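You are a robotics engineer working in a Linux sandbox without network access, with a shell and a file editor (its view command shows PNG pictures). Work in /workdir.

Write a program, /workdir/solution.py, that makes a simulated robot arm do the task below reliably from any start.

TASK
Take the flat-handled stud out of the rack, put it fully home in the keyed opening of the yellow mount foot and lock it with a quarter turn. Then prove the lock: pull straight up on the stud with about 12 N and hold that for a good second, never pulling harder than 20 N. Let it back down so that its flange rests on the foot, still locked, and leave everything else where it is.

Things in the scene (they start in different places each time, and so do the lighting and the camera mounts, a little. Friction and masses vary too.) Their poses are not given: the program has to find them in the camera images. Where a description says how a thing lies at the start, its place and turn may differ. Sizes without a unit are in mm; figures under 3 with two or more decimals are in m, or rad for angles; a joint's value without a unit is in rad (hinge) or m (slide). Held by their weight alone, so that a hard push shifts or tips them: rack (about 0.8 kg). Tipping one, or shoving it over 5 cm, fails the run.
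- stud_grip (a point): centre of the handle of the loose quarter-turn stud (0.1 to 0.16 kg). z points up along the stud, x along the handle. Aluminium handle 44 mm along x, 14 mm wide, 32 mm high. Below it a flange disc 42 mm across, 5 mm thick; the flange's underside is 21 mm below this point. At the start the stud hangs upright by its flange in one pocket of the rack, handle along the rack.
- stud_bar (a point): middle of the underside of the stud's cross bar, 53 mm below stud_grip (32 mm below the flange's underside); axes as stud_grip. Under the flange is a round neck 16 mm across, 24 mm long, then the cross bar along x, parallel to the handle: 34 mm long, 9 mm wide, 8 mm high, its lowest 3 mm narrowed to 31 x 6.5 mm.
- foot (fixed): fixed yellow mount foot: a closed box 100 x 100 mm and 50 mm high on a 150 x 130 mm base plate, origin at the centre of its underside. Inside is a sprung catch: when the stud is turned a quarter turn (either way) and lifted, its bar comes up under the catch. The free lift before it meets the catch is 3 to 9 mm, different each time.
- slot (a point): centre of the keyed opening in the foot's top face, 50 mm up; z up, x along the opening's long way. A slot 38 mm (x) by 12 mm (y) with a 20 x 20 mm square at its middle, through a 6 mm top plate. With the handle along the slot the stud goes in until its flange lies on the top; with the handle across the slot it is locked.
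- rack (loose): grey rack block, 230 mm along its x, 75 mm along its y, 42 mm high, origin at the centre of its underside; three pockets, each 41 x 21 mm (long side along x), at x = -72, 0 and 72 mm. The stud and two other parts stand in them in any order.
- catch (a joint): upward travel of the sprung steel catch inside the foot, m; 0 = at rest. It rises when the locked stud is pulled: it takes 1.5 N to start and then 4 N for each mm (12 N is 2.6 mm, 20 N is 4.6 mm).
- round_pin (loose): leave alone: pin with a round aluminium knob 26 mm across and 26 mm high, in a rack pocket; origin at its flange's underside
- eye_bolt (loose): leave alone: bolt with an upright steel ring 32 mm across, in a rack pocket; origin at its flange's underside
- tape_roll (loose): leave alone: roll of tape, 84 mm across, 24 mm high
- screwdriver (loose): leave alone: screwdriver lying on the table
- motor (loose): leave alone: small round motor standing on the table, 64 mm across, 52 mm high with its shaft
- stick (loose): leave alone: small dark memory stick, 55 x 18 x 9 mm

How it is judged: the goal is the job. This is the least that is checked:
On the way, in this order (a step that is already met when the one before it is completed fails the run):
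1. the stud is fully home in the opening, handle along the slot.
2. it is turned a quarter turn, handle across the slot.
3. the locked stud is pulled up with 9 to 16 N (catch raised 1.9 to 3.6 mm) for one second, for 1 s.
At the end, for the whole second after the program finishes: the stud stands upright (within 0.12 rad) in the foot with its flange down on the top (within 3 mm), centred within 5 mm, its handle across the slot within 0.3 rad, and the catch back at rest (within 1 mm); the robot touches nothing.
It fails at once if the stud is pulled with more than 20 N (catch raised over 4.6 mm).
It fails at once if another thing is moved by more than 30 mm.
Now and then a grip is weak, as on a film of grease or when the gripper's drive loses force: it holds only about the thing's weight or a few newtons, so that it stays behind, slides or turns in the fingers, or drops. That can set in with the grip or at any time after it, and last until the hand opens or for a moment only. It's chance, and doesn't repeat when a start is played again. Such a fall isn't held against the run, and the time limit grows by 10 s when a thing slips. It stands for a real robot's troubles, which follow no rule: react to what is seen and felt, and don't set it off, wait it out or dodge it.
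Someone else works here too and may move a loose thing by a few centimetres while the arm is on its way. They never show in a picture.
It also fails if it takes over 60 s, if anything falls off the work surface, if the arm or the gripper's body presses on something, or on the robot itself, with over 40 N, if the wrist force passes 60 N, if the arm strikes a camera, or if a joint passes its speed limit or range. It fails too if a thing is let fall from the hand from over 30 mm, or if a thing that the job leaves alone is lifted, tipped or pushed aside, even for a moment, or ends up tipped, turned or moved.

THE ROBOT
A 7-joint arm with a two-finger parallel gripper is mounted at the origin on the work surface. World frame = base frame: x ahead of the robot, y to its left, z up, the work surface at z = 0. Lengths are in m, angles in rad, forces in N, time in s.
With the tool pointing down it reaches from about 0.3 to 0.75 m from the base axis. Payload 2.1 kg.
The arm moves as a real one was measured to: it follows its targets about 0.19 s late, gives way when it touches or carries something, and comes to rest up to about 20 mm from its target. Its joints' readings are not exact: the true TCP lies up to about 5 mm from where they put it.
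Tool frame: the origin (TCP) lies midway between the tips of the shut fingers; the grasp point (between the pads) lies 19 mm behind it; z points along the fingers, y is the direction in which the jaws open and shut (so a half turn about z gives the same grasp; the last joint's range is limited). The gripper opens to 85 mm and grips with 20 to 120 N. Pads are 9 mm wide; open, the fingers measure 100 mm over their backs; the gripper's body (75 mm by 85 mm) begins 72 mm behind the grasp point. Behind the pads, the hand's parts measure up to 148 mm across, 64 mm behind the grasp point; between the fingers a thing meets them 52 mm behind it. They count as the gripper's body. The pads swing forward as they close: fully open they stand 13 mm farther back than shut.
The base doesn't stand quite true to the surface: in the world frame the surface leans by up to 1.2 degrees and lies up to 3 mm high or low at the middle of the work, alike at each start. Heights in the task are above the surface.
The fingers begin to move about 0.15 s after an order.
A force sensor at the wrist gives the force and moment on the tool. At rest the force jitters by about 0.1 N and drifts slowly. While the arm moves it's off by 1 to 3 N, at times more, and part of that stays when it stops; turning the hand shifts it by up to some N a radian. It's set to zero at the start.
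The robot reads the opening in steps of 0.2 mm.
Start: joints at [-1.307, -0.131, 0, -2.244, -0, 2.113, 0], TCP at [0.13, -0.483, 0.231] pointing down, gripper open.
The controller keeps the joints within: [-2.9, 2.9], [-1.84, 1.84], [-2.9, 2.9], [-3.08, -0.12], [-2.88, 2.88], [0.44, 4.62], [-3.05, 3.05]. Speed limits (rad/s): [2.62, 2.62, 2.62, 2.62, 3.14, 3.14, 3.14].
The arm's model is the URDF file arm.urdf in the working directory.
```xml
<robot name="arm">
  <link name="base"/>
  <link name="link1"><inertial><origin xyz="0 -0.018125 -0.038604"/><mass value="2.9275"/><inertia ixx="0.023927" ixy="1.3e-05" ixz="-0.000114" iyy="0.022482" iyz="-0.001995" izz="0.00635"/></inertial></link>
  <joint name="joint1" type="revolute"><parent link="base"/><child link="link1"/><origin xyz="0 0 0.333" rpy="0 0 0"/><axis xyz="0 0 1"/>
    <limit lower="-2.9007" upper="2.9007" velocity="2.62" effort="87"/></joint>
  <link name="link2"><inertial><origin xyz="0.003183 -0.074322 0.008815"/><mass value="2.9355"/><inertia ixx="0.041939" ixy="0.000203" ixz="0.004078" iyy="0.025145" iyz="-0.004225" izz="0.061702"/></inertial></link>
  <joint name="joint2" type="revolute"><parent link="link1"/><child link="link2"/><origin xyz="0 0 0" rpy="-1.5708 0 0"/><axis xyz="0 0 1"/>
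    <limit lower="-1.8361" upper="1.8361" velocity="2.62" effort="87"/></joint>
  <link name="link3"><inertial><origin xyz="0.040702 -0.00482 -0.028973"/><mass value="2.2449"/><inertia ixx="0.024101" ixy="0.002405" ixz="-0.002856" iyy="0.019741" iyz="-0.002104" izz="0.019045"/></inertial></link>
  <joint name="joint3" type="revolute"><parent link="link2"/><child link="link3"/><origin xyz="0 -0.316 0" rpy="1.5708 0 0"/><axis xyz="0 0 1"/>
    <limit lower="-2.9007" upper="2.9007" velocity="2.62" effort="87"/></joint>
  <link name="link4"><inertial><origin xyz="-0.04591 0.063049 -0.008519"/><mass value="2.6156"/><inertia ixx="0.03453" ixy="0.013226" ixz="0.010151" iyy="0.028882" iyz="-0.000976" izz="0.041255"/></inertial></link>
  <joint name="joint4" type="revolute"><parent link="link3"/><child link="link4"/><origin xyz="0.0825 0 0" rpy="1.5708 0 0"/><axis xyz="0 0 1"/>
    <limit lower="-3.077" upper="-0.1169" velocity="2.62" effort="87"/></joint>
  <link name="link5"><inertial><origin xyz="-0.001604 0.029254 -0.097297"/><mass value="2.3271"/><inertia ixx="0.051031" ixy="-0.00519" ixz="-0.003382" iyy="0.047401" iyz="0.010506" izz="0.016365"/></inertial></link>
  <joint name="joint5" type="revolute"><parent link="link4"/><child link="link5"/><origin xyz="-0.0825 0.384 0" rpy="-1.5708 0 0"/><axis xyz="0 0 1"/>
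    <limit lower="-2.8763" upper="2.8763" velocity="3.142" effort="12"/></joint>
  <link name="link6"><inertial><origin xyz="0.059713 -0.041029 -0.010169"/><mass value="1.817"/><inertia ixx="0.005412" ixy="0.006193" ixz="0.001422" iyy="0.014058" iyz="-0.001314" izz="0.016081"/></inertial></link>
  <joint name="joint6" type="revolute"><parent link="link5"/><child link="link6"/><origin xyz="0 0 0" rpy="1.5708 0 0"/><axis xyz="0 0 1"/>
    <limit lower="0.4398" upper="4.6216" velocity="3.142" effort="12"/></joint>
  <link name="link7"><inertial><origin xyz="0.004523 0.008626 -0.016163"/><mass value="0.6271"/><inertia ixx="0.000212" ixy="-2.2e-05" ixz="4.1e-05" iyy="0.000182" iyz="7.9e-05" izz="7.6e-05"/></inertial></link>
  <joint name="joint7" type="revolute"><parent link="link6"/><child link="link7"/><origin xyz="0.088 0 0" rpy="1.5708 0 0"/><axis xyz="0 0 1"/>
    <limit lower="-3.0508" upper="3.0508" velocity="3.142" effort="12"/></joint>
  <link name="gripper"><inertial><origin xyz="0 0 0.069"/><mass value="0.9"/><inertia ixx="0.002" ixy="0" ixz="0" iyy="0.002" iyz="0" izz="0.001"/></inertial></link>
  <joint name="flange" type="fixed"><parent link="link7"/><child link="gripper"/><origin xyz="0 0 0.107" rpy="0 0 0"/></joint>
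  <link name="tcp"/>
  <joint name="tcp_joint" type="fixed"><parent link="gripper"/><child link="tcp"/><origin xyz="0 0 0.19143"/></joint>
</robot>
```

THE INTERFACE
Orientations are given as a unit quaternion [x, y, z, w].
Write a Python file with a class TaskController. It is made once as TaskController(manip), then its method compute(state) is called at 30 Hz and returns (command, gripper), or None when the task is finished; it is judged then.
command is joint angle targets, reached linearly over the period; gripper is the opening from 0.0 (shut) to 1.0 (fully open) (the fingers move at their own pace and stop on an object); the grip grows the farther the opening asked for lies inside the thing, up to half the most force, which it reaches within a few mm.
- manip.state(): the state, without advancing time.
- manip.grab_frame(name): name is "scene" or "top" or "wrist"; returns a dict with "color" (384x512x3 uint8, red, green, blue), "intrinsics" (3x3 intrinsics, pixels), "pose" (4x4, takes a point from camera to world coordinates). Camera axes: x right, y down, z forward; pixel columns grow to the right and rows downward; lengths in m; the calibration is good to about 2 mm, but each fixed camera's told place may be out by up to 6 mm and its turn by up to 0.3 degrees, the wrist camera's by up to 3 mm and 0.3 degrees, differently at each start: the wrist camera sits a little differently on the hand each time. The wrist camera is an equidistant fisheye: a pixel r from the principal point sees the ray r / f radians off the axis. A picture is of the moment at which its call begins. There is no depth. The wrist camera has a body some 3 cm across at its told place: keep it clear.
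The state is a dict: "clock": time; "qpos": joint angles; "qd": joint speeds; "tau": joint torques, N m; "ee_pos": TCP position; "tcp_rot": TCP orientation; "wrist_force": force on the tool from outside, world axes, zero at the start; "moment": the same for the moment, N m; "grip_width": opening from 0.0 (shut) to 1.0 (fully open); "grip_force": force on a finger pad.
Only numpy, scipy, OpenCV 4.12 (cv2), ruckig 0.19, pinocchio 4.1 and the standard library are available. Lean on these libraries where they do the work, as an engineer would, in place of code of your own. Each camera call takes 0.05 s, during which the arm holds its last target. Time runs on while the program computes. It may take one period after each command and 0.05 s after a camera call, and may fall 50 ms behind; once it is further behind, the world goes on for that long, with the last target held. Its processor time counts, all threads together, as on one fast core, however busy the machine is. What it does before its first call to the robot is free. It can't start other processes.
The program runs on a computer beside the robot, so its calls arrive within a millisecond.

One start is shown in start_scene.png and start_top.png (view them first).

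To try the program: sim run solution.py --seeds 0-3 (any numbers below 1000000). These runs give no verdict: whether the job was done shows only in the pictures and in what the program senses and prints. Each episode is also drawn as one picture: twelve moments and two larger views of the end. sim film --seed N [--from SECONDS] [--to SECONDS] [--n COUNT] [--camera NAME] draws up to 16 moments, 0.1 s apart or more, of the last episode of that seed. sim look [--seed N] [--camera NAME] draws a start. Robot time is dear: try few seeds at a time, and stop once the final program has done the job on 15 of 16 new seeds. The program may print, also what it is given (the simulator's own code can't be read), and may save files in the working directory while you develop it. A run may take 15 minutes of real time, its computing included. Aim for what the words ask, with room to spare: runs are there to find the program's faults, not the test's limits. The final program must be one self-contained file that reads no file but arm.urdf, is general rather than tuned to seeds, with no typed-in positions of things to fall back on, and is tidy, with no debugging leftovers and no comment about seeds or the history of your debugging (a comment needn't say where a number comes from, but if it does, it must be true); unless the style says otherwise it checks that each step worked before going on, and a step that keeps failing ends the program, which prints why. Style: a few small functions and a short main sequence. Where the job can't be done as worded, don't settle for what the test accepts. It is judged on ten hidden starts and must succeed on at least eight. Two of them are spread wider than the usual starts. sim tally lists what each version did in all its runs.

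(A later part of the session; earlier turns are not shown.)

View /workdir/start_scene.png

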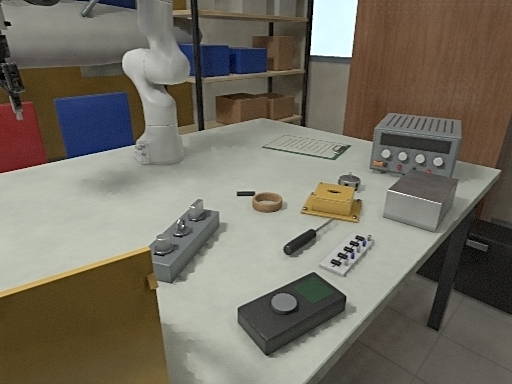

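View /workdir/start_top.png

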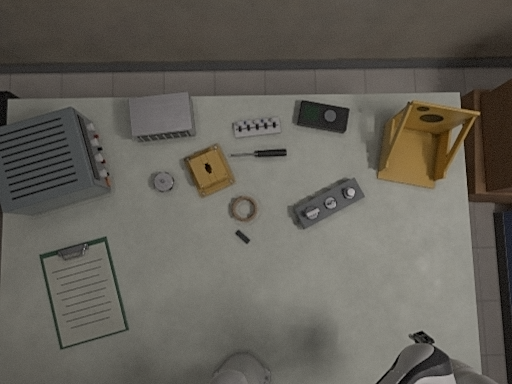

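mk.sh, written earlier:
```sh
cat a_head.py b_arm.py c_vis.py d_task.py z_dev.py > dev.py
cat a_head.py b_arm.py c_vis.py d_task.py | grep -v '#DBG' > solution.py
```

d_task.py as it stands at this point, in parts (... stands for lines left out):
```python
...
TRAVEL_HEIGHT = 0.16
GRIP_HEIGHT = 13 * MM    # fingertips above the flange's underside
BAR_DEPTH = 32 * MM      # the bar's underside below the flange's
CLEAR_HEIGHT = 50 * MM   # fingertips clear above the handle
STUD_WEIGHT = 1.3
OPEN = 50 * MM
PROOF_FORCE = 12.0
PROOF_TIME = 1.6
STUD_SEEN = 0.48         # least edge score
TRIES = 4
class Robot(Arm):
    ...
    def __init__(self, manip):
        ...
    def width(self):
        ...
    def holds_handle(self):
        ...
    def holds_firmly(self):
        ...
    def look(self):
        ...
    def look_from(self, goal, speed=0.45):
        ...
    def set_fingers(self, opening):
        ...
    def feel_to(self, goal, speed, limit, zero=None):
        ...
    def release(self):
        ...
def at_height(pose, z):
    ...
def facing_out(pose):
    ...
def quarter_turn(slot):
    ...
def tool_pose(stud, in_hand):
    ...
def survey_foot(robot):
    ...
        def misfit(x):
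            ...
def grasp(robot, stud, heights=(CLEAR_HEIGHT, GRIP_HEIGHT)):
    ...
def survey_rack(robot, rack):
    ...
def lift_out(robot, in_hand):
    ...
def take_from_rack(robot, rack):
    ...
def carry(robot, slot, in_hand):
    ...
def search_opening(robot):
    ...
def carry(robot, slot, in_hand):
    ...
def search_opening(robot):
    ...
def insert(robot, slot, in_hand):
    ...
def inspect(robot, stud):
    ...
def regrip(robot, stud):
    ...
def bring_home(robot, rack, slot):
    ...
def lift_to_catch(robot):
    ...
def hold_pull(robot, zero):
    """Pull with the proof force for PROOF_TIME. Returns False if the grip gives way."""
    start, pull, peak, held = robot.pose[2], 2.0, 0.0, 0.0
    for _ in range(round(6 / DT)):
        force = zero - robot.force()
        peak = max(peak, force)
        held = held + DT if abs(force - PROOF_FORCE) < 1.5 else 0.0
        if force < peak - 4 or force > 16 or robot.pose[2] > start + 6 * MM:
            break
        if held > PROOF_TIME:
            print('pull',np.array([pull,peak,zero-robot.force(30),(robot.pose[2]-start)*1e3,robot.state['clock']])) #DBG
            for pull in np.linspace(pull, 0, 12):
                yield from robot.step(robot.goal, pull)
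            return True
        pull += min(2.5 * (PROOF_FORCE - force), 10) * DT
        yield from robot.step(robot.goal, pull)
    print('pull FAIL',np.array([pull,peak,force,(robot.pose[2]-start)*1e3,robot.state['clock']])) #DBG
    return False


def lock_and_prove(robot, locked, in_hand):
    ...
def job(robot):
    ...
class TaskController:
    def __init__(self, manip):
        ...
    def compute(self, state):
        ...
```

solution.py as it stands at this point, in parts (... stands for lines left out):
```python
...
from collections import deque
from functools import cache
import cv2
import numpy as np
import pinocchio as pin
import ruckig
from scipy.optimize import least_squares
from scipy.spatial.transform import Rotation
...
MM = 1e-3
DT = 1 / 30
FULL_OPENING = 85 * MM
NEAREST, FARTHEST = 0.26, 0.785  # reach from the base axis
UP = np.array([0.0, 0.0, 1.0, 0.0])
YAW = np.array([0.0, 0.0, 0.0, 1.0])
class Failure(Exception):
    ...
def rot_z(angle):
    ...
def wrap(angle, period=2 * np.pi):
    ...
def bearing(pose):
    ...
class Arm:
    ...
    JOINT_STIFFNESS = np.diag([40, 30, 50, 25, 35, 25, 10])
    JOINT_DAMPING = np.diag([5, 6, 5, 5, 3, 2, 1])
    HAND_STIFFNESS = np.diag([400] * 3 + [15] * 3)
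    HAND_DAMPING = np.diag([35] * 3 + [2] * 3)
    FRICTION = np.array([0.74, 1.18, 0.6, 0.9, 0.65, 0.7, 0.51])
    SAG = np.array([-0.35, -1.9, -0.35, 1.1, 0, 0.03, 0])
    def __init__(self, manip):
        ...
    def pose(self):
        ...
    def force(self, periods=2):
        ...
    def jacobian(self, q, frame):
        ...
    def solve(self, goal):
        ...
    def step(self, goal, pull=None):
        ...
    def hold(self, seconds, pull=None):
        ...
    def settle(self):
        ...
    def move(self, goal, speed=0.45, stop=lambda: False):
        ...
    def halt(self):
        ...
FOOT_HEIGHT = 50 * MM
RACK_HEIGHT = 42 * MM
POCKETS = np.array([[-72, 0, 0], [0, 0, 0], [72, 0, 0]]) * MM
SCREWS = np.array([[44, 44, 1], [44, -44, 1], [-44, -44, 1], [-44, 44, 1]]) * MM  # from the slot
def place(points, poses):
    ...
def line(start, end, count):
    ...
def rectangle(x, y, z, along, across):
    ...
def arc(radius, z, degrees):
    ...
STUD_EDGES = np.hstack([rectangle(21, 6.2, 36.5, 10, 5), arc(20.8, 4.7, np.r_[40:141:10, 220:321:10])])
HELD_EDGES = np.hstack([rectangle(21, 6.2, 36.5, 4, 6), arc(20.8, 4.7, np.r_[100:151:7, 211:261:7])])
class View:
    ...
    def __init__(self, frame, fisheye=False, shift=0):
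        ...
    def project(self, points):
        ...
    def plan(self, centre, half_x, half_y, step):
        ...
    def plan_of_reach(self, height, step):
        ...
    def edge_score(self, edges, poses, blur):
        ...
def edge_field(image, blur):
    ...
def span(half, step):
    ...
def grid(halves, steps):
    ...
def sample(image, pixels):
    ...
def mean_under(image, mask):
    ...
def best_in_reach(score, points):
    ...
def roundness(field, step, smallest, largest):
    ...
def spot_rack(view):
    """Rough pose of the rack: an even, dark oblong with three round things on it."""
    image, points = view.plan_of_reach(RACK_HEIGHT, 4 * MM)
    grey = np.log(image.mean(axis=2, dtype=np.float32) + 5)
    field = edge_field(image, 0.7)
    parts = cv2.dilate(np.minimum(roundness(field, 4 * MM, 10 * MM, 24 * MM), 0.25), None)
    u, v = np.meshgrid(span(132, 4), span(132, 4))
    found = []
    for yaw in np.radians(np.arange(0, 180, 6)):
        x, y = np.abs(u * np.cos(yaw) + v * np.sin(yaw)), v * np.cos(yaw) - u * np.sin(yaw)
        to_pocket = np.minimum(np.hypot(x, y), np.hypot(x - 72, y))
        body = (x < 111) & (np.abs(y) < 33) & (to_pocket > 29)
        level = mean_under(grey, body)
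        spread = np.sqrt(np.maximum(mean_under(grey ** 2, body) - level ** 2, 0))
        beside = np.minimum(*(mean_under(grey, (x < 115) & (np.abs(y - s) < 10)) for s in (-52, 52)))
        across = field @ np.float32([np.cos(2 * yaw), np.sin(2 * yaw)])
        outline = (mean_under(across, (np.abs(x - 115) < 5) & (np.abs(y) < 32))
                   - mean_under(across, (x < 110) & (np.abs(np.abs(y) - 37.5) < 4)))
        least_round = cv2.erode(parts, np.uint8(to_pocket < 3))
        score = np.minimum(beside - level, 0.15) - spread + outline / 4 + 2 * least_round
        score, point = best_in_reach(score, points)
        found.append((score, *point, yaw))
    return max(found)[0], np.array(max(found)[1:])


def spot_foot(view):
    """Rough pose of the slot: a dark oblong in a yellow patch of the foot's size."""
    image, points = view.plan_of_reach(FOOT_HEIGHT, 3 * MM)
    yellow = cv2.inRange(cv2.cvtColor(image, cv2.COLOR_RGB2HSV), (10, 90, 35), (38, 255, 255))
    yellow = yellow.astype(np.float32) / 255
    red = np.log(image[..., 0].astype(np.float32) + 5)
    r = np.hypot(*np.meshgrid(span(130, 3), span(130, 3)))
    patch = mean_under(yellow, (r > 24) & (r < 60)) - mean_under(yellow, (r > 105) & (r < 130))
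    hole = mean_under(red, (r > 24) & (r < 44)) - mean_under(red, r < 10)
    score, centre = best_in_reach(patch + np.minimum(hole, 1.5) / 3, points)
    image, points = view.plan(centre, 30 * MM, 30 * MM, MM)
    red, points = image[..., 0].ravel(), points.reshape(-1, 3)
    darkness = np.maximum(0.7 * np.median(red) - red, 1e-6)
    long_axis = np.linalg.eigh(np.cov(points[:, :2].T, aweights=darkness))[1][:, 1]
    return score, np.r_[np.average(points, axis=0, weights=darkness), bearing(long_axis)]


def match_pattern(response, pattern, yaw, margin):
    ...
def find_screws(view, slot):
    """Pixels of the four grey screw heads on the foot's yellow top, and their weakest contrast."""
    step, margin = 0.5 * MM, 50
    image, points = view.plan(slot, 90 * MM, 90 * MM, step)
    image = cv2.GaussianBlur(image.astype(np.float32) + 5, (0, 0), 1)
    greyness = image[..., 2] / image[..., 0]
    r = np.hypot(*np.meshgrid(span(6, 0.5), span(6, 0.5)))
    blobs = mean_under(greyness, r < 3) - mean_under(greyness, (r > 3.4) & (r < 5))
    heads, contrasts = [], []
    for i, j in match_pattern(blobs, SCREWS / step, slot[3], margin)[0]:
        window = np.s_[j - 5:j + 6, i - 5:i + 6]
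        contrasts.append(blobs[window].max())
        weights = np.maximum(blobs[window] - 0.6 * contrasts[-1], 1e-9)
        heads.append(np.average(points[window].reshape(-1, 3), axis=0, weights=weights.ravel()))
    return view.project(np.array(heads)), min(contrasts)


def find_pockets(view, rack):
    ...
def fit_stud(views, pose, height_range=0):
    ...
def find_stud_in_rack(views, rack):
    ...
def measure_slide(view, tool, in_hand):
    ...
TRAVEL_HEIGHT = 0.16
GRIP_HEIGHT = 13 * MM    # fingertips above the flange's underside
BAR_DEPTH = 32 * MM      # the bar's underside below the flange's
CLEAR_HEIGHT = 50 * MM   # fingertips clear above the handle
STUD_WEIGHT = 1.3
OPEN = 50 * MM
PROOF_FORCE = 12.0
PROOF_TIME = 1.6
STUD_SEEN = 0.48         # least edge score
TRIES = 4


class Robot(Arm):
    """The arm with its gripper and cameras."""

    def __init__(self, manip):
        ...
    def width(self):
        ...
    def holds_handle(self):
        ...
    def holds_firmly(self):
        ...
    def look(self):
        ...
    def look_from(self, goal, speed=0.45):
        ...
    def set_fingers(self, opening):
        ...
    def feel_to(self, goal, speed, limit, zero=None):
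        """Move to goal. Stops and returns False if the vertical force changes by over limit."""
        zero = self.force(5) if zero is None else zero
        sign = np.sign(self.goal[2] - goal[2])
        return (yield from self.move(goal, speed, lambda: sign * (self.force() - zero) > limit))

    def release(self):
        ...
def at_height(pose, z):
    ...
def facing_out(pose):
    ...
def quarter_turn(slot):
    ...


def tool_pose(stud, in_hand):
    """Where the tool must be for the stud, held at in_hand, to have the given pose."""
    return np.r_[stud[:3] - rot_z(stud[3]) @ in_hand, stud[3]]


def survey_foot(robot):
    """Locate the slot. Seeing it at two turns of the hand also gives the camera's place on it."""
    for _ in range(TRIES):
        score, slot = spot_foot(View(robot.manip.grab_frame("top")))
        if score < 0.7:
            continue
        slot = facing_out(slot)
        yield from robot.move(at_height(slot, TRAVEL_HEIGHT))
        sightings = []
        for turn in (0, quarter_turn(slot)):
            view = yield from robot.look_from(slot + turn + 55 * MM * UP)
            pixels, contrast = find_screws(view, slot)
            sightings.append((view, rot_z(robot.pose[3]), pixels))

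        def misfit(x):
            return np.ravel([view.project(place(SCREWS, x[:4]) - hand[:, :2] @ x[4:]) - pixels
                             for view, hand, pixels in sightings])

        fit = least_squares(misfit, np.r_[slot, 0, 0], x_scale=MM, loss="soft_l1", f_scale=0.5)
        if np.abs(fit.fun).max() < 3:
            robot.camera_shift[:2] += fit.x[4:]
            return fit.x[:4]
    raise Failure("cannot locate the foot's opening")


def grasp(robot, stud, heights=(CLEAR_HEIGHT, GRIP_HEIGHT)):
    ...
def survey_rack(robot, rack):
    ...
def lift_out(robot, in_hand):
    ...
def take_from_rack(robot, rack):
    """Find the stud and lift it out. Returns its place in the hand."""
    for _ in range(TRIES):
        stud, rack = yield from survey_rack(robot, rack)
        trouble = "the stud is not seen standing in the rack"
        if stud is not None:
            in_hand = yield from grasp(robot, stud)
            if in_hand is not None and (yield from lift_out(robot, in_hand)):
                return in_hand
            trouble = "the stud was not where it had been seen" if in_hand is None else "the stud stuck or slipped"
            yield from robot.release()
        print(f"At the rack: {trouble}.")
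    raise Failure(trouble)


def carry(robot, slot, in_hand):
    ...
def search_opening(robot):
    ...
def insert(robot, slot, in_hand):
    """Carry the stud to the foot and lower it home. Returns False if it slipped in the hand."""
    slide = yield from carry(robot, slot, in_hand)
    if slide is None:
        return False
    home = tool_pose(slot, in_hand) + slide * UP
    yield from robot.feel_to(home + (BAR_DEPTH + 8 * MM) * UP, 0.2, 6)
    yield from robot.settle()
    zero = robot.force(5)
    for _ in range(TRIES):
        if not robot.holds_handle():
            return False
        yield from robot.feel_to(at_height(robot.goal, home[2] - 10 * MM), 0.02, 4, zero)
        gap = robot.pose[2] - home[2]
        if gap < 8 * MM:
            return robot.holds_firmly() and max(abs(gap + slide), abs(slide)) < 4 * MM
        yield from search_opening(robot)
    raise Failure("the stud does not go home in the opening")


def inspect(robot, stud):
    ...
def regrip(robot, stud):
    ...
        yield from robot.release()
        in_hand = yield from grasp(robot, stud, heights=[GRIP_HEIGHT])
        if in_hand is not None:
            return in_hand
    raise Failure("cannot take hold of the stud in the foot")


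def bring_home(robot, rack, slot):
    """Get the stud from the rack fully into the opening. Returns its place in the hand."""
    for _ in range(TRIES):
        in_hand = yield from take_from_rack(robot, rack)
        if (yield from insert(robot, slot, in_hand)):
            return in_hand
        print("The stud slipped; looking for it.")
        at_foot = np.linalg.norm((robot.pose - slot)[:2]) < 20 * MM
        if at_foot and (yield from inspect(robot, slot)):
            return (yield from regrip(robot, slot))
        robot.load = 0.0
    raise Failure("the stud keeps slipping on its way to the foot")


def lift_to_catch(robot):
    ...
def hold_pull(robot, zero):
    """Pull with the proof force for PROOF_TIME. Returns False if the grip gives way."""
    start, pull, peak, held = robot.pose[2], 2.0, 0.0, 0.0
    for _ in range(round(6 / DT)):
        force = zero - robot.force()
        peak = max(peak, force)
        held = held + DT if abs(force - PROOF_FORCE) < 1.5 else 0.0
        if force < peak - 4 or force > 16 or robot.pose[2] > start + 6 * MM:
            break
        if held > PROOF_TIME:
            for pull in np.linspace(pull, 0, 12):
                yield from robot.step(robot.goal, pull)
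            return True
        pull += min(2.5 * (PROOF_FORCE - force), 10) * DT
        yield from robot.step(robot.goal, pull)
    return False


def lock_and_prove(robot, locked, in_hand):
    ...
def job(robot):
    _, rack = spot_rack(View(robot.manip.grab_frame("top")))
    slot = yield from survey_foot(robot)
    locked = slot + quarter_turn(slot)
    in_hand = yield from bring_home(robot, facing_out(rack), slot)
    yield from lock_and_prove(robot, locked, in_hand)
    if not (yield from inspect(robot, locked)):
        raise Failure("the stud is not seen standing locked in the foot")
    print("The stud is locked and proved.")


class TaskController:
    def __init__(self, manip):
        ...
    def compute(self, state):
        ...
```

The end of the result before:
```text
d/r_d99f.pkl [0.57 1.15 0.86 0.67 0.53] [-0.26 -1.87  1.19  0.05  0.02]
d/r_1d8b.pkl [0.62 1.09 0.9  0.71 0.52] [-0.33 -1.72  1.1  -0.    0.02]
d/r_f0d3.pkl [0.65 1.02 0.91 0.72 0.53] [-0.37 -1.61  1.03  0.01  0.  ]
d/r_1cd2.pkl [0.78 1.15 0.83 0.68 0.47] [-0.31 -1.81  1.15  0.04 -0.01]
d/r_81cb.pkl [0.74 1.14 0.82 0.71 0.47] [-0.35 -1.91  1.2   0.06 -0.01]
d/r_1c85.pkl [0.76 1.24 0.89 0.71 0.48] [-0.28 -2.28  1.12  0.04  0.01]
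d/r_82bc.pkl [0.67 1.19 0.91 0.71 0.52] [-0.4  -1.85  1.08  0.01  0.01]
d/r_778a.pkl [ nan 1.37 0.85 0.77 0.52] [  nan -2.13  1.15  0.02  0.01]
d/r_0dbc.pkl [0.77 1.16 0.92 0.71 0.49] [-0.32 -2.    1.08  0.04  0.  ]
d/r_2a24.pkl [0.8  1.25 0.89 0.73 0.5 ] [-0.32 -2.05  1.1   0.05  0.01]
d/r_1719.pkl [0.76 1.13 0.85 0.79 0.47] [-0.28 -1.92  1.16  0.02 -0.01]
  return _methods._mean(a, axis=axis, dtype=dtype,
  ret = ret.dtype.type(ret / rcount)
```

```bash
cd /workdir; sed -i 's/\[0.6, 1.18, 0.6, 0.92, 0.65, 0.69, 0.51\]/[0.74, 1.18, 0.6, 0.9, 0.65, 0.7, 0.51]/; s/\[0, -1.9, 0, 1.1, 0, 0.1, 0\]/[-0.35, -1.9, -0.35, 1.1, 0, 0.03, 0]/' b_arm.py; sh mk.sh
(cat dev.py; echo "FAULTS=[];SLOT=[0,4.5,0,0];STUD=[]"; cat z_fault.py) > fc.py
(cat dev.py; echo "FAULTS=[('hold_pull',1.8,.07,14.3)];SLOT=[-3,-2,0,0];STUD=[]"; cat z_fault.py) > fa.py
sim run fc.py --seeds 64; sim run fa.py --seeds 24
```

```text
seed 64: ran (34.46 s, 0.94 s of it while the program computed)
  peaks (forces smoothed over 0.04 s; joint_speed as a share of its limit): {'wrist_N': 12.99, 'joint_speed': 0.65}
  printed:
    screws 0.12691861
    screws 0.14357305
    foot [ 613.  -378.5   50.8 -181.9    0.9    1.2] 0.6355531435439161
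    rack [  583.5    96.2    42.  -1361.4] [0.65, 0.35, 0.28] [  570.8   169.5    33.9 -1398.3]
    stud 0.67 [  570.2   171.3    33.9 -1398.3] [ 2.4 -1.4 50.4 -1.8]
    stud 0.64 [  569.9   170.9    33.9 -1355.1] [  1.4  -0.4  12.9 -43.3]
    grip [11.6 61.7 13.1] [ -0.6  -0.  -12.9]
    lift True 0.5 61
    insert -1.5 [ 0.3  0.3 31.8 -0.2] 18.775
    search 2.8 [ 1.4 -3.  -4.9 -0.7]
    insert -1.5 [ 1.6 -3.6  0.3 -1.1] 23.6083
    catch 8 -1.8 6.5
    pull [13.2 12.2 12.   2.7 29.9]
    down -0.0
    inspect 0.69 [ 1.  -3.2  0.   0. ]
    The stud is locked and proved.
    d/r_778a.pkl
seed 64 drawn, picture: /workdir/pics/film_17_64.png
1 run
seed 24: ran (43.44 s, 1.04 s of it while the program computed)
  peaks (forces smoothed over 0.04 s; joint_speed as a share of its limit): {'wrist_N': 13.04, 'joint_speed': 0.49}
  printed:
    screws 0.1507777
    screws 0.1345473
    foot [ 604.6 -227.7   49.5    7.3    3.1    2.5] 0.6929564669628121
    rack [545.2  64.8  42.  792.8] [0.46, 0.29, 0.75] [597.4 119.4  34.6 792.8]
    stud 0.79 [596.1 120.1  34.6 805.7] [  2.9  -0.4  50.  -15.2]
    stud 0.71 [595.9 120.7  34.6 791.3] [ 0.7 -1.5 12.6 12.8]
    grip [11.6 61.3 13.8] [  0.6   0.  -12.6]
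    lift True 0.5 61
    insert 0.0 [ 0.8  0.  26.5  0.8] 19.5083
    search 4.7 [ 1.5  2.9 -5.  -0.1]
    insert 0.0 [ 0.9  3.5 -2.1  0.6] 26.0083
    catch 7 -1.0 4.9
    FAULT hold_pull 31.3
    pull FAIL [13.6 12.1  7.2  3.  31.5]
    down 8.9
    The pull did not hold; taking a fresh grip.
    stud 0.69 [  603.   -226.6    49.5 -1572.1] [-1.7 -2.5 12.   6.7]
    grip [11.4 61.2 34.2] [ -0.5   0.  -12. ]
    catch 9 -0.9 5.2
    pull [13.  12.1 11.9  2.5 38.8]
    down -0.7
    inspect 0.7 [  1.5   2.4   0.  -23. ]
    The stud is locked and proved.
    d/r_d89e.pkl
seed 24 drawn, picture: /workdir/pics/film_18_24.png
1 run
```

```bash
cd /workdir; python3 - <<'E'
def cut(s,a,b,new):
    i=s.index(a);j=s.index(b,i);return s[:i]+new+s[j:]
s=open('c_vis.py').read()
s=s.replace("return max(found)[0], np.array(max(found)[1:])","return np.array(max(found)[1:])")
s=s.replace("    image, points = view.plan(centre, 30",'    if score < 0.7:\n        raise Failure("the foot is not in sight")\n    image, points = view.plan(centre, 30').replace("return score, np.r_[np.average","return np.r_[np.average")
s=s.replace(", and their weakest contrast","").replace("heads, contrasts = [], []","heads = []").replace("        contrasts.append(blobs[window].max())\n","").replace("contrasts[-1]","blobs[window].max()").replace(", min(contrasts)","")
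open('c_vis.py','w').write(s)
s=open('d_task.py').read()
s=cut(s,"def survey_foot","def grasp",'''def survey_foot(robot, slot):
    """Refine the slot's pose. Two turns of the hand also show where the camera sits on it."""
    def misfit(x):
        return np.ravel([view.project(place(SCREWS, x[:4]) - hand[:, :2] @ x[4:]) - pixels
                         for view, hand, pixels in sightings])

    yield from robot.move(at_height(slot, TRAVEL_HEIGHT))
    for height in (55 * MM, 75 * MM, 95 * MM):
        sightings = []
        for turn in (0, quarter_turn(slot)):
            view = yield from robot.look_from(slot + turn + height * UP)
            sightings.append((view, rot_z(robot.pose[3]), find_screws(view, slot)))
        fit = least_squares(misfit, np.r_[slot, 0, 0], x_scale=MM, loss="soft_l1", f_scale=0.5)
        print('foot',fit.x*1e3,np.abs(fit.fun).max()) #DBG
        if np.abs(fit.fun).max() < 3:
            robot.camera_shift[:2] = fit.x[4:]
            return fit.x[:4]
    raise Failure("the foot's opening cannot be located")


''')
s=s.replace('''    _, rack = spot_rack(View(robot.manip.grab_frame("top")))
    slot = yield from survey_foot(robot)
''','''    overview = View(robot.manip.grab_frame("top"))
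    rack, slot = facing_out(spot_rack(overview)), facing_out(spot_foot(overview))
    slot = yield from survey_foot(robot, slot)
''').replace("bring_home(robot, facing_out(rack), slot)","bring_home(robot, rack, slot)").replace("STUD_SEEN = 0.48","STUD_SEEN = 0.50")
s=cut(s,"            print('pull',np","            for pull in",'''            print(f"Held {zero - robot.force(30):.1f} N for {held:.1f} s, peak {peak:.1f} N.")
''')
s=s.replace('''            trouble = "the stud was not where it had been seen" if in_hand is None else "the stud stuck or slipped"''','''            trouble = "the grasp missed" if in_hand is None else "the stud stuck or slipped"''')
s=s.replace("        yield from search_opening(robot)",'        print("The stud stopped short of home; feeling for the opening.")\n        yield from search_opening(robot)')
s=s.replace('''"""Move to goal. Stops and returns False if the vertical force changes by over limit."""''','''"""Move up or down to goal. Stops and returns False if resisted with over limit (N)."""''')
s=s.replace("if force < peak - 4 or force > 16 or","if not peak - 4 < force < 16 or")
open('d_task.py','w').write(s)
E
sh mk.sh; cat solution.py; awk 'length>104' solution.py
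```

```text
"""Take the stud from the rack, lock it in the mount foot and prove the lock with a 12 N pull.

A pose is [x, y, z, yaw] of something upright, or of the tool pointing down. Steps that take
time are generators which yield one (joint targets, gripper) command per control period.
"""
from collections import deque
from functools import cache

import cv2
import numpy as np
import pinocchio as pin
import ruckig
from scipy.optimize import least_squares
from scipy.spatial.transform import Rotation

cv2.setNumThreads(1)

MM = 1e-3
DT = 1 / 30
FULL_OPENING = 85 * MM
NEAREST, FARTHEST = 0.26, 0.785  # reach from the base axis
UP = np.array([0.0, 0.0, 1.0, 0.0])
YAW = np.array([0.0, 0.0, 0.0, 1.0])


class Failure(Exception):
    """A step that keeps failing; it ends the program."""


def rot_z(angle):
    c, s = np.cos(angle), np.sin(angle)
    return np.array([[c, -s, 0], [s, c, 0], [0, 0, 1]])


def wrap(angle, period=2 * np.pi):
    return (angle + period / 2) % period - period / 2


def bearing(pose):
    return np.arctan2(pose[1], pose[0])


# ---------------------------------------------------------------- arm

class Arm:
    """Tool-down motion. The joint targets are offset to cancel the arm's lag, sag and friction."""

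    JOINT_STIFFNESS = np.diag([40, 30, 50, 25, 35, 25, 10])
    JOINT_DAMPING = np.diag([5, 6, 5, 5, 3, 2, 1])
    HAND_STIFFNESS = np.diag([400] * 3 + [15] * 3)
    HAND_DAMPING = np.diag([35] * 3 + [2] * 3)
    FRICTION = np.array([0.74, 1.18, 0.6, 0.9, 0.65, 0.7, 0.51])
    SAG = np.array([-0.35, -1.9, -0.35, 1.1, 0, 0.03, 0])

    def __init__(self, manip):
        self.model = pin.buildModelFromUrdf("arm.urdf")
        self.data = self.model.createData()
        self.state = manip.state()
        self.goal = self.pose
        self.opening = FULL_OPENING
        self.path = deque([np.array(self.state["qpos"])] * 5, maxlen=5)
        self.load = 0.0
        self.trim, self.drive = np.zeros(7), np.zeros(7)
        self.forces = deque([0.0], maxlen=30)

    @property
    def pose(self):
        x_axis = Rotation.from_quat(self.state["tcp_rot"]).apply([1, 0, 0])
        outward = bearing(self.state["ee_pos"])
        return np.r_[self.state["ee_pos"], outward + wrap(bearing(x_axis) - outward)]

    def force(self, periods=2):
        """Upward force on the tool, averaged over the last periods."""
        return np.mean(list(self.forces)[-periods:])

    def jacobian(self, q, frame):
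        return pin.computeFrameJacobian(self.model, self.data, q, self.model.getFrameId(frame),
                                        pin.LOCAL_WORLD_ALIGNED)

    def solve(self, goal):
        """Joint angles, next to the last ones, that put the tool at goal."""
        q = self.path[-1].copy()
        rotation = rot_z(goal[3]) @ np.diag([1, -1, -1])
        driven = [0, 1, 3, 4, 5, 6]  # the redundant third joint stays where it is
        for _ in range(3):
            jac = self.jacobian(q, "tcp")
            tcp = pin.updateFramePlacement(self.model, self.data, self.model.getFrameId("tcp"))
            miss = np.r_[goal[:3] - tcp.translation, pin.log3(rotation @ tcp.rotation.T)]
            q[driven] += np.linalg.solve(jac[:, driven], miss)
        if np.any(q < self.model.lowerPositionLimit) or np.any(q > self.model.upperPositionLimit):
            raise Failure(f"the arm cannot reach {goal.round(3)}")
        return q

    def step(self, goal, pull=None):
        """One period towards goal. With pull (N, upward) position errors are left uncorrected."""
        self.goal = goal
        self.path.append(self.solve(goal))
        path = np.array(self.path)
        q = path[-1]
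        speed = (path[-1] - path[-2]) / DT
        accel = (path[-1] - 2 * path[-2] + path[-3]) / DT ** 2
        error = 0.3 * path[0] + 0.7 * path[1] - self.state["qpos"]  # targets act 3.3 periods late
        jac = self.jacobian(q, "gripper")
        if pull is None:
            self.trim = np.clip(self.trim + 120 * DT * np.clip(error, -0.004, 0.004), -1, 1)
            self.drive = self.FRICTION * (self.trim + np.tanh((speed + 5 * error) / 0.005))
        torque = self.SAG + self.drive + jac[2] * (self.load + (pull or 0))
        torque += (self.JOINT_DAMPING + jac.T @ self.HAND_DAMPING @ jac) @ speed
        torque += pin.rnea(self.model, self.data, q, speed, accel)
        torque -= pin.computeGeneralizedGravity(self.model, self.data, q)
        stiffness = self.JOINT_STIFFNESS + jac.T @ self.HAND_STIFFNESS @ jac
        self.state = yield q + np.linalg.solve(stiffness, torque), self.opening / FULL_OPENING
        self.forces.append(self.state["wrist_force"][2])

    def hold(self, seconds, pull=None):
        for _ in range(round(seconds / DT)):
            yield from self.step(self.goal, pull)

    def settle(self):
        """Wait, for at most 1.5 s, until the tool rests at its goal."""
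        yield from self.hold(0.2)
        for _ in range(40):
            near = np.linalg.norm((self.pose - self.goal)[:3]) < 2 * MM
            if near and np.abs(self.state["qd"]).max() < 0.015:
                return
            yield from self.step(self.goal)

    def move(self, goal, speed=0.45, stop=lambda: False):
        """Move round the base to goal. Returns False if stop() ended the move early."""
        if not NEAREST < np.hypot(goal[0], goal[1]) < FARTHEST:
            raise Failure(f"{goal[:3].round(3)} is out of reach")
        plan, curve = ruckig.InputParameter(4), ruckig.Trajectory(4)
        plan.current_position, plan.target_position = (
            [np.hypot(p[0], p[1]), bearing(p), p[2], p[3]] for p in (self.goal, goal))
        plan.max_velocity = [speed, speed / 0.55, speed, 1.5]
        plan.max_acceleration = [0.8, 1.4, 0.8, 4]
        plan.max_jerk = [3, 5, 3, 15]
        plan.synchronization = ruckig.Synchronization.Phase
        ruckig.Ruckig(4).calculate(plan, curve)
        for t in np.arange(DT, curve.duration + DT, DT):
            radius, angle, z, yaw = curve.at_time(min(t, curve.duration))[0]
            yield from self.step(np.array([radius * np.cos(angle), radius * np.sin(angle), z, yaw]))
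            if stop():
                self.halt()
                return False
        return True

    def halt(self):
        """Make the tool's present height its goal."""
        self.goal = self.goal + UP * (self.pose[2] - self.goal[2])
        self.path.extend([self.solve(self.goal)] * self.path.maxlen)


# ---------------------------------------------------------------- vision

FOOT_HEIGHT = 50 * MM
RACK_HEIGHT = 42 * MM
POCKETS = np.array([[-72, 0, 0], [0, 0, 0], [72, 0, 0]]) * MM
SCREWS = np.array([[44, 44, 1], [44, -44, 1], [-44, -44, 1], [-44, 44, 1]]) * MM  # from the slot


def place(points, poses):
    """World positions of a thing's points, for one pose or for an array of poses."""
    x, y, z, yaw = np.moveaxis(poses, -1, 0)[..., None]
    c, s = np.cos(yaw), np.sin(yaw)
    u, v, w = np.transpose(points)
    return np.stack([x + c * u - s * v, y + s * u + c * v, z + w], axis=-1)


def line(start, end, count):
    """An edge, given in mm, as its sample points and as points a little farther along it."""
    points = np.linspace(start, end, count + 2)[1:-1]
    return np.array([points, points + 0.01 * np.subtract(end, start)]) * MM


def rectangle(x, y, z, along, across):
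    return np.hstack([line((-x, s * y, z), (x, s * y, z), along) for s in (-1, 1)]
                     + [line((s * x, -y, z), (s * x, y, z), across) for s in (-1, 1)])


def arc(radius, z, degrees):
    angles = np.radians([degrees, degrees + 1])
    return np.dstack([radius * np.cos(angles), radius * np.sin(angles), z + 0 * angles]) * MM


# The stud's pose is that of its flange's underside. Its bevelled edges show a little inside.
STUD_EDGES = np.hstack([rectangle(21, 6.2, 36.5, 10, 5), arc(20.8, 4.7, np.r_[40:141:10, 220:321:10])])
HELD_EDGES = np.hstack([rectangle(21, 6.2, 36.5, 4, 6), arc(20.8, 4.7, np.r_[100:151:7, 211:261:7])])


class View:
    """One picture and the geometry of its camera."""

    def __init__(self, frame, fisheye=False, shift=0):
        self.color = frame["color"]
        self.intrinsics = np.array(frame["intrinsics"])
        self.rotation = np.array(frame["pose"])[:3, :3]
        self.origin = np.array(frame["pose"])[:3, 3] + shift
        self.fisheye = fisheye
        self.edges = cache(lambda blur: edge_field(self.color, blur))

    def project(self, points):
        p = (points - self.origin) @ self.rotation
        r = np.hypot(p[..., :1], p[..., 1:2]) + 1e-12
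        scale = np.arctan2(r, p[..., 2:]) / r if self.fisheye else 1 / p[..., 2:]
        return p[..., :2] * scale * self.intrinsics.diagonal()[:2] + self.intrinsics[:2, 2]

    def plan(self, centre, half_x, half_y, step):
        """The picture redrawn on the level plane through centre, and each pixel's world point."""
        x, y = np.meshgrid(span(half_x, step), span(half_y, step))
        points = np.dstack([x, y, 0 * x]) + centre[:3]
        return sample(self.color, self.project(points)), points

    def plan_of_reach(self, height, step):
        return self.plan(np.array([FARTHEST / 2, 0, height]), FARTHEST / 2, FARTHEST, step)

    def edge_score(self, edges, poses, blur):
        """How well the picture shows the edges at each pose: 1 fully, 0 no more than by chance."""
        at, ahead = (self.project(place(points, poses)) for points in edges)
        normal = 2 * np.arctan2(ahead[..., 0] - at[..., 0], at[..., 1] - ahead[..., 1])
        field = sample(self.edges(blur), at)
        return np.mean(field[..., 0] * np.cos(normal) + field[..., 1] * np.sin(normal), axis=-1)


def edge_field(image, blur):
    """Edge strength (0 to 1) times the cosine and sine of twice the angle of the edge's normal."""
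    shade = cv2.GaussianBlur(np.log(image.astype(np.float32) + 10), (0, 0), blur)
    slope, angle = cv2.cartToPolar(cv2.Scharr(shade, -1, 1, 0), cv2.Scharr(shade, -1, 0, 1))
    channel = slope.argmax(axis=2, keepdims=True)
    slope, angle = (np.take_along_axis(a, channel, axis=2) for a in (slope, angle))
    return np.dstack(cv2.polarToCart(slope / (slope + 0.8 / blur), 2 * angle))


def span(half, step):
    count = round(half / step)
    return np.arange(-count, count + 1) * step


def grid(halves, steps):
    return np.stack(np.meshgrid(*map(span, halves, steps)), axis=-1).reshape(-1, len(steps))


def sample(image, pixels):
    return cv2.remap(image, pixels.astype(np.float32), None, cv2.INTER_LINEAR,
                     borderMode=cv2.BORDER_REPLICATE)


def mean_under(image, mask):
    return cv2.filter2D(image, -1, (mask / mask.sum()).astype(np.float32))


def best_in_reach(score, points):
    radius = np.hypot(points[..., 0], points[..., 1])
    score = np.where((radius > NEAREST) & (radius < FARTHEST), score, -np.inf)
    return score.max(), points.reshape(-1, 3)[score.argmax()]


def roundness(field, step, smallest, largest):
    """For each pixel, how much the edges between two radii run round it."""
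    u, v = np.meshgrid(span(largest, step), span(largest, step))
    ring = (np.hypot(u, v) > smallest) & (np.hypot(u, v) < largest)
    return sum(cv2.filter2D(field[..., k], -1, ring * wave(2 * np.arctan2(v, u)) / ring.sum())
               for k, wave in enumerate((np.cos, np.sin)))


def spot_rack(view):
    """Rough pose of the rack: an even, dark oblong with three round things on it."""
    image, points = view.plan_of_reach(RACK_HEIGHT, 4 * MM)
    grey = np.log(image.mean(axis=2, dtype=np.float32) + 5)
    field = edge_field(image, 0.7)
    parts = cv2.dilate(np.minimum(roundness(field, 4 * MM, 10 * MM, 24 * MM), 0.25), None)
    u, v = np.meshgrid(span(132, 4), span(132, 4))
    found = []
    for yaw in np.radians(np.arange(0, 180, 6)):
        x, y = np.abs(u * np.cos(yaw) + v * np.sin(yaw)), v * np.cos(yaw) - u * np.sin(yaw)
        to_pocket = np.minimum(np.hypot(x, y), np.hypot(x - 72, y))
        body = (x < 111) & (np.abs(y) < 33) & (to_pocket > 29)
        level = mean_under(grey, body)
        spread = np.sqrt(np.maximum(mean_under(grey ** 2, body) - level ** 2, 0))
        beside = np.minimum(*(mean_under(grey, (x < 115) & (np.abs(y - s) < 10)) for s in (-52, 52)))
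        across = field @ np.float32([np.cos(2 * yaw), np.sin(2 * yaw)])
        outline = (mean_under(across, (np.abs(x - 115) < 5) & (np.abs(y) < 32))
                   - mean_under(across, (x < 110) & (np.abs(np.abs(y) - 37.5) < 4)))
        least_round = cv2.erode(parts, np.uint8(to_pocket < 3))
        score = np.minimum(beside - level, 0.15) - spread + outline / 4 + 2 * least_round
        score, point = best_in_reach(score, points)
        found.append((score, *point, yaw))
    return np.array(max(found)[1:])


def spot_foot(view):
    """Rough pose of the slot: a dark oblong in a yellow patch of the foot's size."""
    image, points = view.plan_of_reach(FOOT_HEIGHT, 3 * MM)
    yellow = cv2.inRange(cv2.cvtColor(image, cv2.COLOR_RGB2HSV), (10, 90, 35), (38, 255, 255))
    yellow = yellow.astype(np.float32) / 255
    red = np.log(image[..., 0].astype(np.float32) + 5)
    r = np.hypot(*np.meshgrid(span(130, 3), span(130, 3)))
    patch = mean_under(yellow, (r > 24) & (r < 60)) - mean_under(yellow, (r > 105) & (r < 130))
    hole = mean_under(red, (r > 24) & (r < 44)) - mean_under(red, r < 10)
    score, centre = best_in_reach(patch + np.minimum(hole, 1.5) / 3, points)
    if score < 0.7:
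        raise Failure("the foot is not in sight")
    image, points = view.plan(centre, 30 * MM, 30 * MM, MM)
    red, points = image[..., 0].ravel(), points.reshape(-1, 3)
    darkness = np.maximum(0.7 * np.median(red) - red, 1e-6)
    long_axis = np.linalg.eigh(np.cov(points[:, :2].T, aweights=darkness))[1][:, 1]
    return np.r_[np.average(points, axis=0, weights=darkness), bearing(long_axis)]


def match_pattern(response, pattern, yaw, margin):
    """Pixels and turn of a pattern of peaks, within margin pixels of the middle and near yaw."""
    votes = np.sqrt(np.maximum(response, 0))
    found = []
    for turn in yaw + span(0.6, 0.015):
        corners = np.round((pattern @ rot_z(turn).T)[:, :2]).astype(int) + len(votes) // 2 - margin
        _, score, _, at = cv2.minMaxLoc(
            sum(votes[j:j + 2 * margin, i:i + 2 * margin] for i, j in corners))
        found.append((score, (corners + at).tolist(), turn))
    return max(found)[1:]


def find_screws(view, slot):
    """Pixels of the four grey screw heads on the foot's yellow top."""
    step, margin = 0.5 * MM, 50
    image, points = view.plan(slot, 90 * MM, 90 * MM, step)
    image = cv2.GaussianBlur(image.astype(np.float32) + 5, (0, 0), 1)
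    greyness = image[..., 2] / image[..., 0]
    r = np.hypot(*np.meshgrid(span(6, 0.5), span(6, 0.5)))
    blobs = mean_under(greyness, r < 3) - mean_under(greyness, (r > 3.4) & (r < 5))
    heads = []
    for i, j in match_pattern(blobs, SCREWS / step, slot[3], margin)[0]:
        window = np.s_[j - 5:j + 6, i - 5:i + 6]
        weights = np.maximum(blobs[window] - 0.6 * blobs[window].max(), 1e-9)
        heads.append(np.average(points[window].reshape(-1, 3), axis=0, weights=weights.ravel()))
    return view.project(np.array(heads))


def find_pockets(view, rack):
    """Pose of the rack, near the given one, from the row of three round flanges on it."""
    step, margin = 1.25 * MM, 68
    image, points = view.plan(rack + 5 * MM * UP, 180 * MM, 180 * MM, step)
    flanges = roundness(edge_field(image, 0.7), step, 16.5 * MM, 22.5 * MM)
    (_, (i, j), _), yaw = match_pattern(flanges, POCKETS / step, rack[3], margin)
    return np.r_[points[j, i, :2], rack[2], yaw]


def fit_stud(views, pose, height_range=0):
    """Score and pose of the stud near pose, searched on ever finer grids."""
    halves, steps = np.array([6 * MM, 6 * MM, height_range, 0.2]), np.array([1.5 * MM, 1.5 * MM, 4 * MM, 0.1])
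    for blur in (1.5, 1.0, 0.7, 0.7, 0.7):
        poses = pose + grid(halves, steps)
        scores = np.mean([view.edge_score(STUD_EDGES, poses, blur) for view in views], axis=0)
        pose = poses[scores.argmax()]
        halves, steps = steps * (halves > 0), steps * 0.6
    return scores.max(), pose


def find_stud_in_rack(views, rack):
    """Score and pose of the stud in the pocket where it fits best."""
    fits = [fit_stud(views, np.r_[pocket, rack[3]], 12 * MM) for pocket in place(POCKETS, rack)]
    return max(fits, key=lambda fit: fit[0])


def measure_slide(view, tool, in_hand):
    """How far the stud has slid down between the fingers since it was gripped."""
    slides = np.arange(-8, 24, 0.5) * MM
    gripped = tool + np.r_[rot_z(tool[3]) @ in_hand, 0]
    return slides[view.edge_score(HELD_EDGES, gripped - np.outer(slides, UP), 1.0).argmax()]


# ---------------------------------------------------------------- task

TRAVEL_HEIGHT = 0.16
GRIP_HEIGHT = 13 * MM    # fingertips above the flange's underside
BAR_DEPTH = 32 * MM      # the bar's underside below the flange's
CLEAR_HEIGHT = 50 * MM   # fingertips clear above the handle
STUD_WEIGHT = 1.3
OPEN = 50 * MM
PROOF_FORCE = 12.0
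PROOF_TIME = 1.6
STUD_SEEN = 0.50         # least edge score
TRIES = 4


class Robot(Arm):
    """The arm with its gripper and cameras."""

    def __init__(self, manip):
        super().__init__(manip)
        self.manip = manip
        self.camera_shift = np.zeros(3)

    @property
    def width(self):
        return self.state["grip_width"] * FULL_OPENING

    def holds_handle(self):
        return 9 * MM < self.width < 16 * MM

    def holds_firmly(self):
        return self.holds_handle() and self.state["grip_force"] > 45

    def look(self):
        shift = rot_z(self.pose[3]) @ self.camera_shift
        return View(self.manip.grab_frame("wrist"), fisheye=True, shift=shift)

    def look_from(self, goal, speed=0.45):
        yield from self.move(goal, speed)
        yield from self.settle()
        return self.look()

    def set_fingers(self, opening):
        """Open or shut the fingers and wait until they have stopped."""
        self.opening = opening
        yield from self.hold(0.3)
        for _ in range(15):
            before = self.width
            yield from self.hold(0.1)
            if abs(self.width - before) < 0.3 * MM:
                return

    def feel_to(self, goal, speed, limit, zero=None):
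        """Move up or down to goal. Stops and returns False if resisted with over limit (N)."""
        zero = self.force(5) if zero is None else zero
        sign = np.sign(self.goal[2] - goal[2])
        return (yield from self.move(goal, speed, lambda: sign * (self.force() - zero) > limit))

    def release(self):
        self.load = 0.0
        yield from self.set_fingers(OPEN)


def at_height(pose, z):
    return np.r_[pose[:2], z, pose[3]]


def facing_out(pose):
    """The same pose, give or take a half turn, with its x axis pointing away from the base."""
    return np.r_[pose[:3], bearing(pose) + wrap(pose[3] - bearing(pose), np.pi)]


def quarter_turn(slot):
    """The locking turn that keeps the last joint nearer the middle of its range."""
    return YAW * np.copysign(np.pi / 2, bearing(slot) - slot[3])


def tool_pose(stud, in_hand):
    """Where the tool must be for the stud, held at in_hand, to have the given pose."""
    return np.r_[stud[:3] - rot_z(stud[3]) @ in_hand, stud[3]]


def survey_foot(robot, slot):
    """Refine the slot's pose. Two turns of the hand also show where the camera sits on it."""
    def misfit(x):
        return np.ravel([view.project(place(SCREWS, x[:4]) - hand[:, :2] @ x[4:]) - pixels
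                         for view, hand, pixels in sightings])

    yield from robot.move(at_height(slot, TRAVEL_HEIGHT))
    for height in (55 * MM, 75 * MM, 95 * MM):
        sightings = []
        for turn in (0, quarter_turn(slot)):
            view = yield from robot.look_from(slot + turn + height * UP)
            sightings.append((view, rot_z(robot.pose[3]), find_screws(view, slot)))
        fit = least_squares(misfit, np.r_[slot, 0, 0], x_scale=MM, loss="soft_l1", f_scale=0.5)
        if np.abs(fit.fun).max() < 3:
            robot.camera_shift[:2] = fit.x[4:]
            return fit.x[:4]
    raise Failure("the foot's opening cannot be located")


def grasp(robot, stud, heights=(CLEAR_HEIGHT, GRIP_HEIGHT)):
    """Grip the standing stud, looking again at each height. Returns its place in the hand or None."""
    robot.opening = OPEN
    for height in heights:
        if not (yield from robot.feel_to(stud + height * UP, 0.3 if height > GRIP_HEIGHT else 0.05, 7)):
            return None
        yield from robot.settle()
        score, stud = fit_stud([robot.look()], stud)
        if score < STUD_SEEN:
            return None
    if np.linalg.norm((stud - robot.pose)[:2]) > 3 * MM:
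        yield from robot.move(stud + GRIP_HEIGHT * UP)
        yield from robot.settle()
    in_hand = (stud - robot.pose)[:3] @ rot_z(robot.pose[3]) * [1, 0, 1]  # the jaws centre it
    yield from robot.set_fingers(0)
    if not robot.holds_handle():
        return None
    robot.load = STUD_WEIGHT
    return in_hand


def survey_rack(robot, rack):
    """Look at the rack from either side. Returns the stud's pose (None if not seen) and the rack's."""
    yield from robot.move(at_height(robot.goal, TRAVEL_HEIGHT))
    robot.opening = FULL_OPENING
    views = []
    for side in (40 * MM, -40 * MM):
        aside = np.r_[rot_z(rack[3]) @ [0, side, 0], 0]
        views.append((yield from robot.look_from(at_height(rack + aside, TRAVEL_HEIGHT))))
    before, rack = (find_pockets(view, rack) for view in views)
    score, stud = find_stud_in_rack(views, rack)
    still = np.linalg.norm((rack - before)[:2]) < 8 * MM
    return (stud if still and score > STUD_SEEN else None), rack


def lift_out(robot, in_hand):
    """Lift the stud out of its pocket. If it sticks or slips, lower it again and return False."""
    start, zero = robot.goal, robot.force(5)
    free = yield from robot.feel_to(start + (BAR_DEPTH + 4 * MM) * UP, 0.07, 5)
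    slide = measure_slide(robot.look(), robot.pose, in_hand)
    if free and robot.holds_firmly() and slide < 5 * MM:
        return True
    if robot.holds_handle():
        yield from robot.feel_to(start, 0.035, 5, zero)
    return False


def take_from_rack(robot, rack):
    """Find the stud and lift it out. Returns its place in the hand."""
    for _ in range(TRIES):
        stud, rack = yield from survey_rack(robot, rack)
        trouble = "the stud is not seen standing in the rack"
        if stud is not None:
            in_hand = yield from grasp(robot, stud)
            if in_hand is not None and (yield from lift_out(robot, in_hand)):
                return in_hand
            trouble = "the grasp missed" if in_hand is None else "the stud stuck or slipped"
            yield from robot.release()
        print(f"At the rack: {trouble}.")
    raise Failure(trouble)


def carry(robot, slot, in_hand):
    """Bring the stud over the slot. Returns how far it slid in the fingers, or None if it fell."""
    for goal in (robot.goal, tool_pose(slot, in_hand)):
        yield from robot.move(at_height(goal, TRAVEL_HEIGHT))
        if not robot.holds_handle():
            return None
    yield from robot.hold(0.15)
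    return measure_slide(robot.look(), robot.pose, in_hand)


def search_opening(robot):
    """Slide the bar, pressed lightly on the foot, in a growing spiral until it sinks in."""
    centre = robot.goal
    for t in np.arange(0, 8, DT):
        if robot.pose[2] < centre[2] - 4.5 * MM:
            yield from robot.move(np.r_[robot.pose[:2], robot.goal[2:]])
            return
        goal = centre + np.r_[rot_z(4.5 * t) @ [1.4 * MM * t, 0, 0], 0]
        depth = np.clip(robot.goal[2] - robot.pose[2] + 2 * MM, 0, 0.015 * DT)
        yield from robot.step(at_height(goal, robot.goal[2] - depth))
    raise Failure("the stud's bar does not find the opening")


def insert(robot, slot, in_hand):
    """Carry the stud to the foot and lower it home. Returns False if it slipped in the hand."""
    slide = yield from carry(robot, slot, in_hand)
    if slide is None:
        return False
    home = tool_pose(slot, in_hand) + slide * UP
    yield from robot.feel_to(home + (BAR_DEPTH + 8 * MM) * UP, 0.2, 6)
    yield from robot.settle()
    zero = robot.force(5)
    for _ in range(TRIES):
        if not robot.holds_handle():
            return False
        yield from robot.feel_to(at_height(robot.goal, home[2] - 10 * MM), 0.02, 4, zero)
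        gap = robot.pose[2] - home[2]
        if gap < 8 * MM:
            return robot.holds_firmly() and max(abs(gap + slide), abs(slide)) < 4 * MM
        print("The stud stopped short of home; feeling for the opening.")
        yield from search_opening(robot)
    raise Failure("the stud does not go home in the opening")


def inspect(robot, stud):
    """Let go, draw back and tell whether the stud stands at the given pose."""
    yield from robot.release()
    above = stud + CLEAR_HEIGHT * UP
    if not (yield from robot.feel_to(at_height(robot.goal, max(above[2], robot.goal[2])), 0.08, 6)):
        raise Failure("the open hand is caught on something")
    score, seen = fit_stud([(yield from robot.look_from(above))], stud)
    off = seen - stud
    return score > STUD_SEEN and np.linalg.norm(off[:2]) < 5 * MM and abs(off[3]) < 0.2


def regrip(robot, stud):
    """Take a fresh hold of the stud standing in the foot. Returns its place in the hand."""
    for _ in range(TRIES):
        yield from robot.release()
        in_hand = yield from grasp(robot, stud, heights=[GRIP_HEIGHT])
        if in_hand is not None:
            return in_hand
    raise Failure("cannot take hold of the stud in the foot")


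def bring_home(robot, rack, slot):
    """Get the stud from the rack fully into the opening. Returns its place in the hand."""
    for _ in range(TRIES):
        in_hand = yield from take_from_rack(robot, rack)
        if (yield from insert(robot, slot, in_hand)):
            return in_hand
        print("The stud slipped; looking for it.")
        at_foot = np.linalg.norm((robot.pose - slot)[:2]) < 20 * MM
        if at_foot and (yield from inspect(robot, slot)):
            return (yield from regrip(robot, slot))
        robot.load = 0.0
    raise Failure("the stud keeps slipping on its way to the foot")


def lift_to_catch(robot):
    """Raise the locked stud to the catch. Returns the force read while it hung free, or None."""
    rest, hanging = robot.pose[2], []
    while robot.goal[2] < rest + 19 * MM and robot.holds_firmly():
        yield from robot.step(robot.goal + 0.007 * DT * UP)
        rise = robot.pose[2] - rest
        if rise > 0.5 * MM and (rise < 2.3 * MM or len(hanging) < 3):
            hanging.append(robot.force(1))
        if hanging and np.median(hanging) - robot.force() > 3:
            robot.halt()
            return np.median(hanging)
    return None


def hold_pull(robot, zero):
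    """Pull with the proof force for PROOF_TIME. Returns False if the grip gives way."""
    start, pull, peak, held = robot.pose[2], 2.0, 0.0, 0.0
    for _ in range(round(6 / DT)):
        force = zero - robot.force()
        peak = max(peak, force)
        held = held + DT if abs(force - PROOF_FORCE) < 1.5 else 0.0
        if not peak - 4 < force < 16 or robot.pose[2] > start + 6 * MM:
            break
        if held > PROOF_TIME:
            print(f"Held {zero - robot.force(30):.1f} N for {held:.1f} s, peak {peak:.1f} N.")
            for pull in np.linspace(pull, 0, 12):
                yield from robot.step(robot.goal, pull)
            return True
        pull += min(2.5 * (PROOF_FORCE - force), 10) * DT
        yield from robot.step(robot.goal, pull)
    return False


def lock_and_prove(robot, locked, in_hand):
    """Turn the stud across the slot, pull on it and let it back down."""
    for _ in range(TRIES):
        axis = robot.goal[:3] + rot_z(robot.goal[3]) @ in_hand
        yield from robot.move(tool_pose(np.r_[axis, locked[3]], in_hand))
        yield from robot.settle()
        rest, zero = robot.pose[2], None
        if robot.holds_firmly() and abs(robot.pose[3] - locked[3]) < 0.1:
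            zero = yield from lift_to_catch(robot)
        proved = zero is not None and (yield from hold_pull(robot, zero))
        if robot.holds_handle():
            yield from robot.feel_to(at_height(robot.goal, rest - 4 * MM), 0.012, 3, zero)
        if proved:
            return
        print("The pull did not hold; taking a fresh grip.")
        in_hand = yield from regrip(robot, locked)
    raise Failure("the lock does not hold the proof pull")


def job(robot):
    overview = View(robot.manip.grab_frame("top"))
    rack, slot = facing_out(spot_rack(overview)), facing_out(spot_foot(overview))
    slot = yield from survey_foot(robot, slot)
    locked = slot + quarter_turn(slot)
    in_hand = yield from bring_home(robot, rack, slot)
    yield from lock_and_prove(robot, locked, in_hand)
    if not (yield from inspect(robot, locked)):
        raise Failure("the stud is not seen standing locked in the foot")
    print("The stud is locked and proved.")


class TaskController:
    def __init__(self, manip):
        self.steps = job(Robot(manip))
        self.started = False

    def compute(self, state):
        try:
            command = self.steps.send(state if self.started else None)
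            self.started = True
            return command
        except StopIteration:
            return None
        except Failure as failure:
            print(f"Stopped: {failure}.")
            return None
    halves, steps = np.array([6 * MM, 6 * MM, height_range, 0.2]), np.array([1.5 * MM, 1.5 * MM, 4 * MM, 0.1])
```

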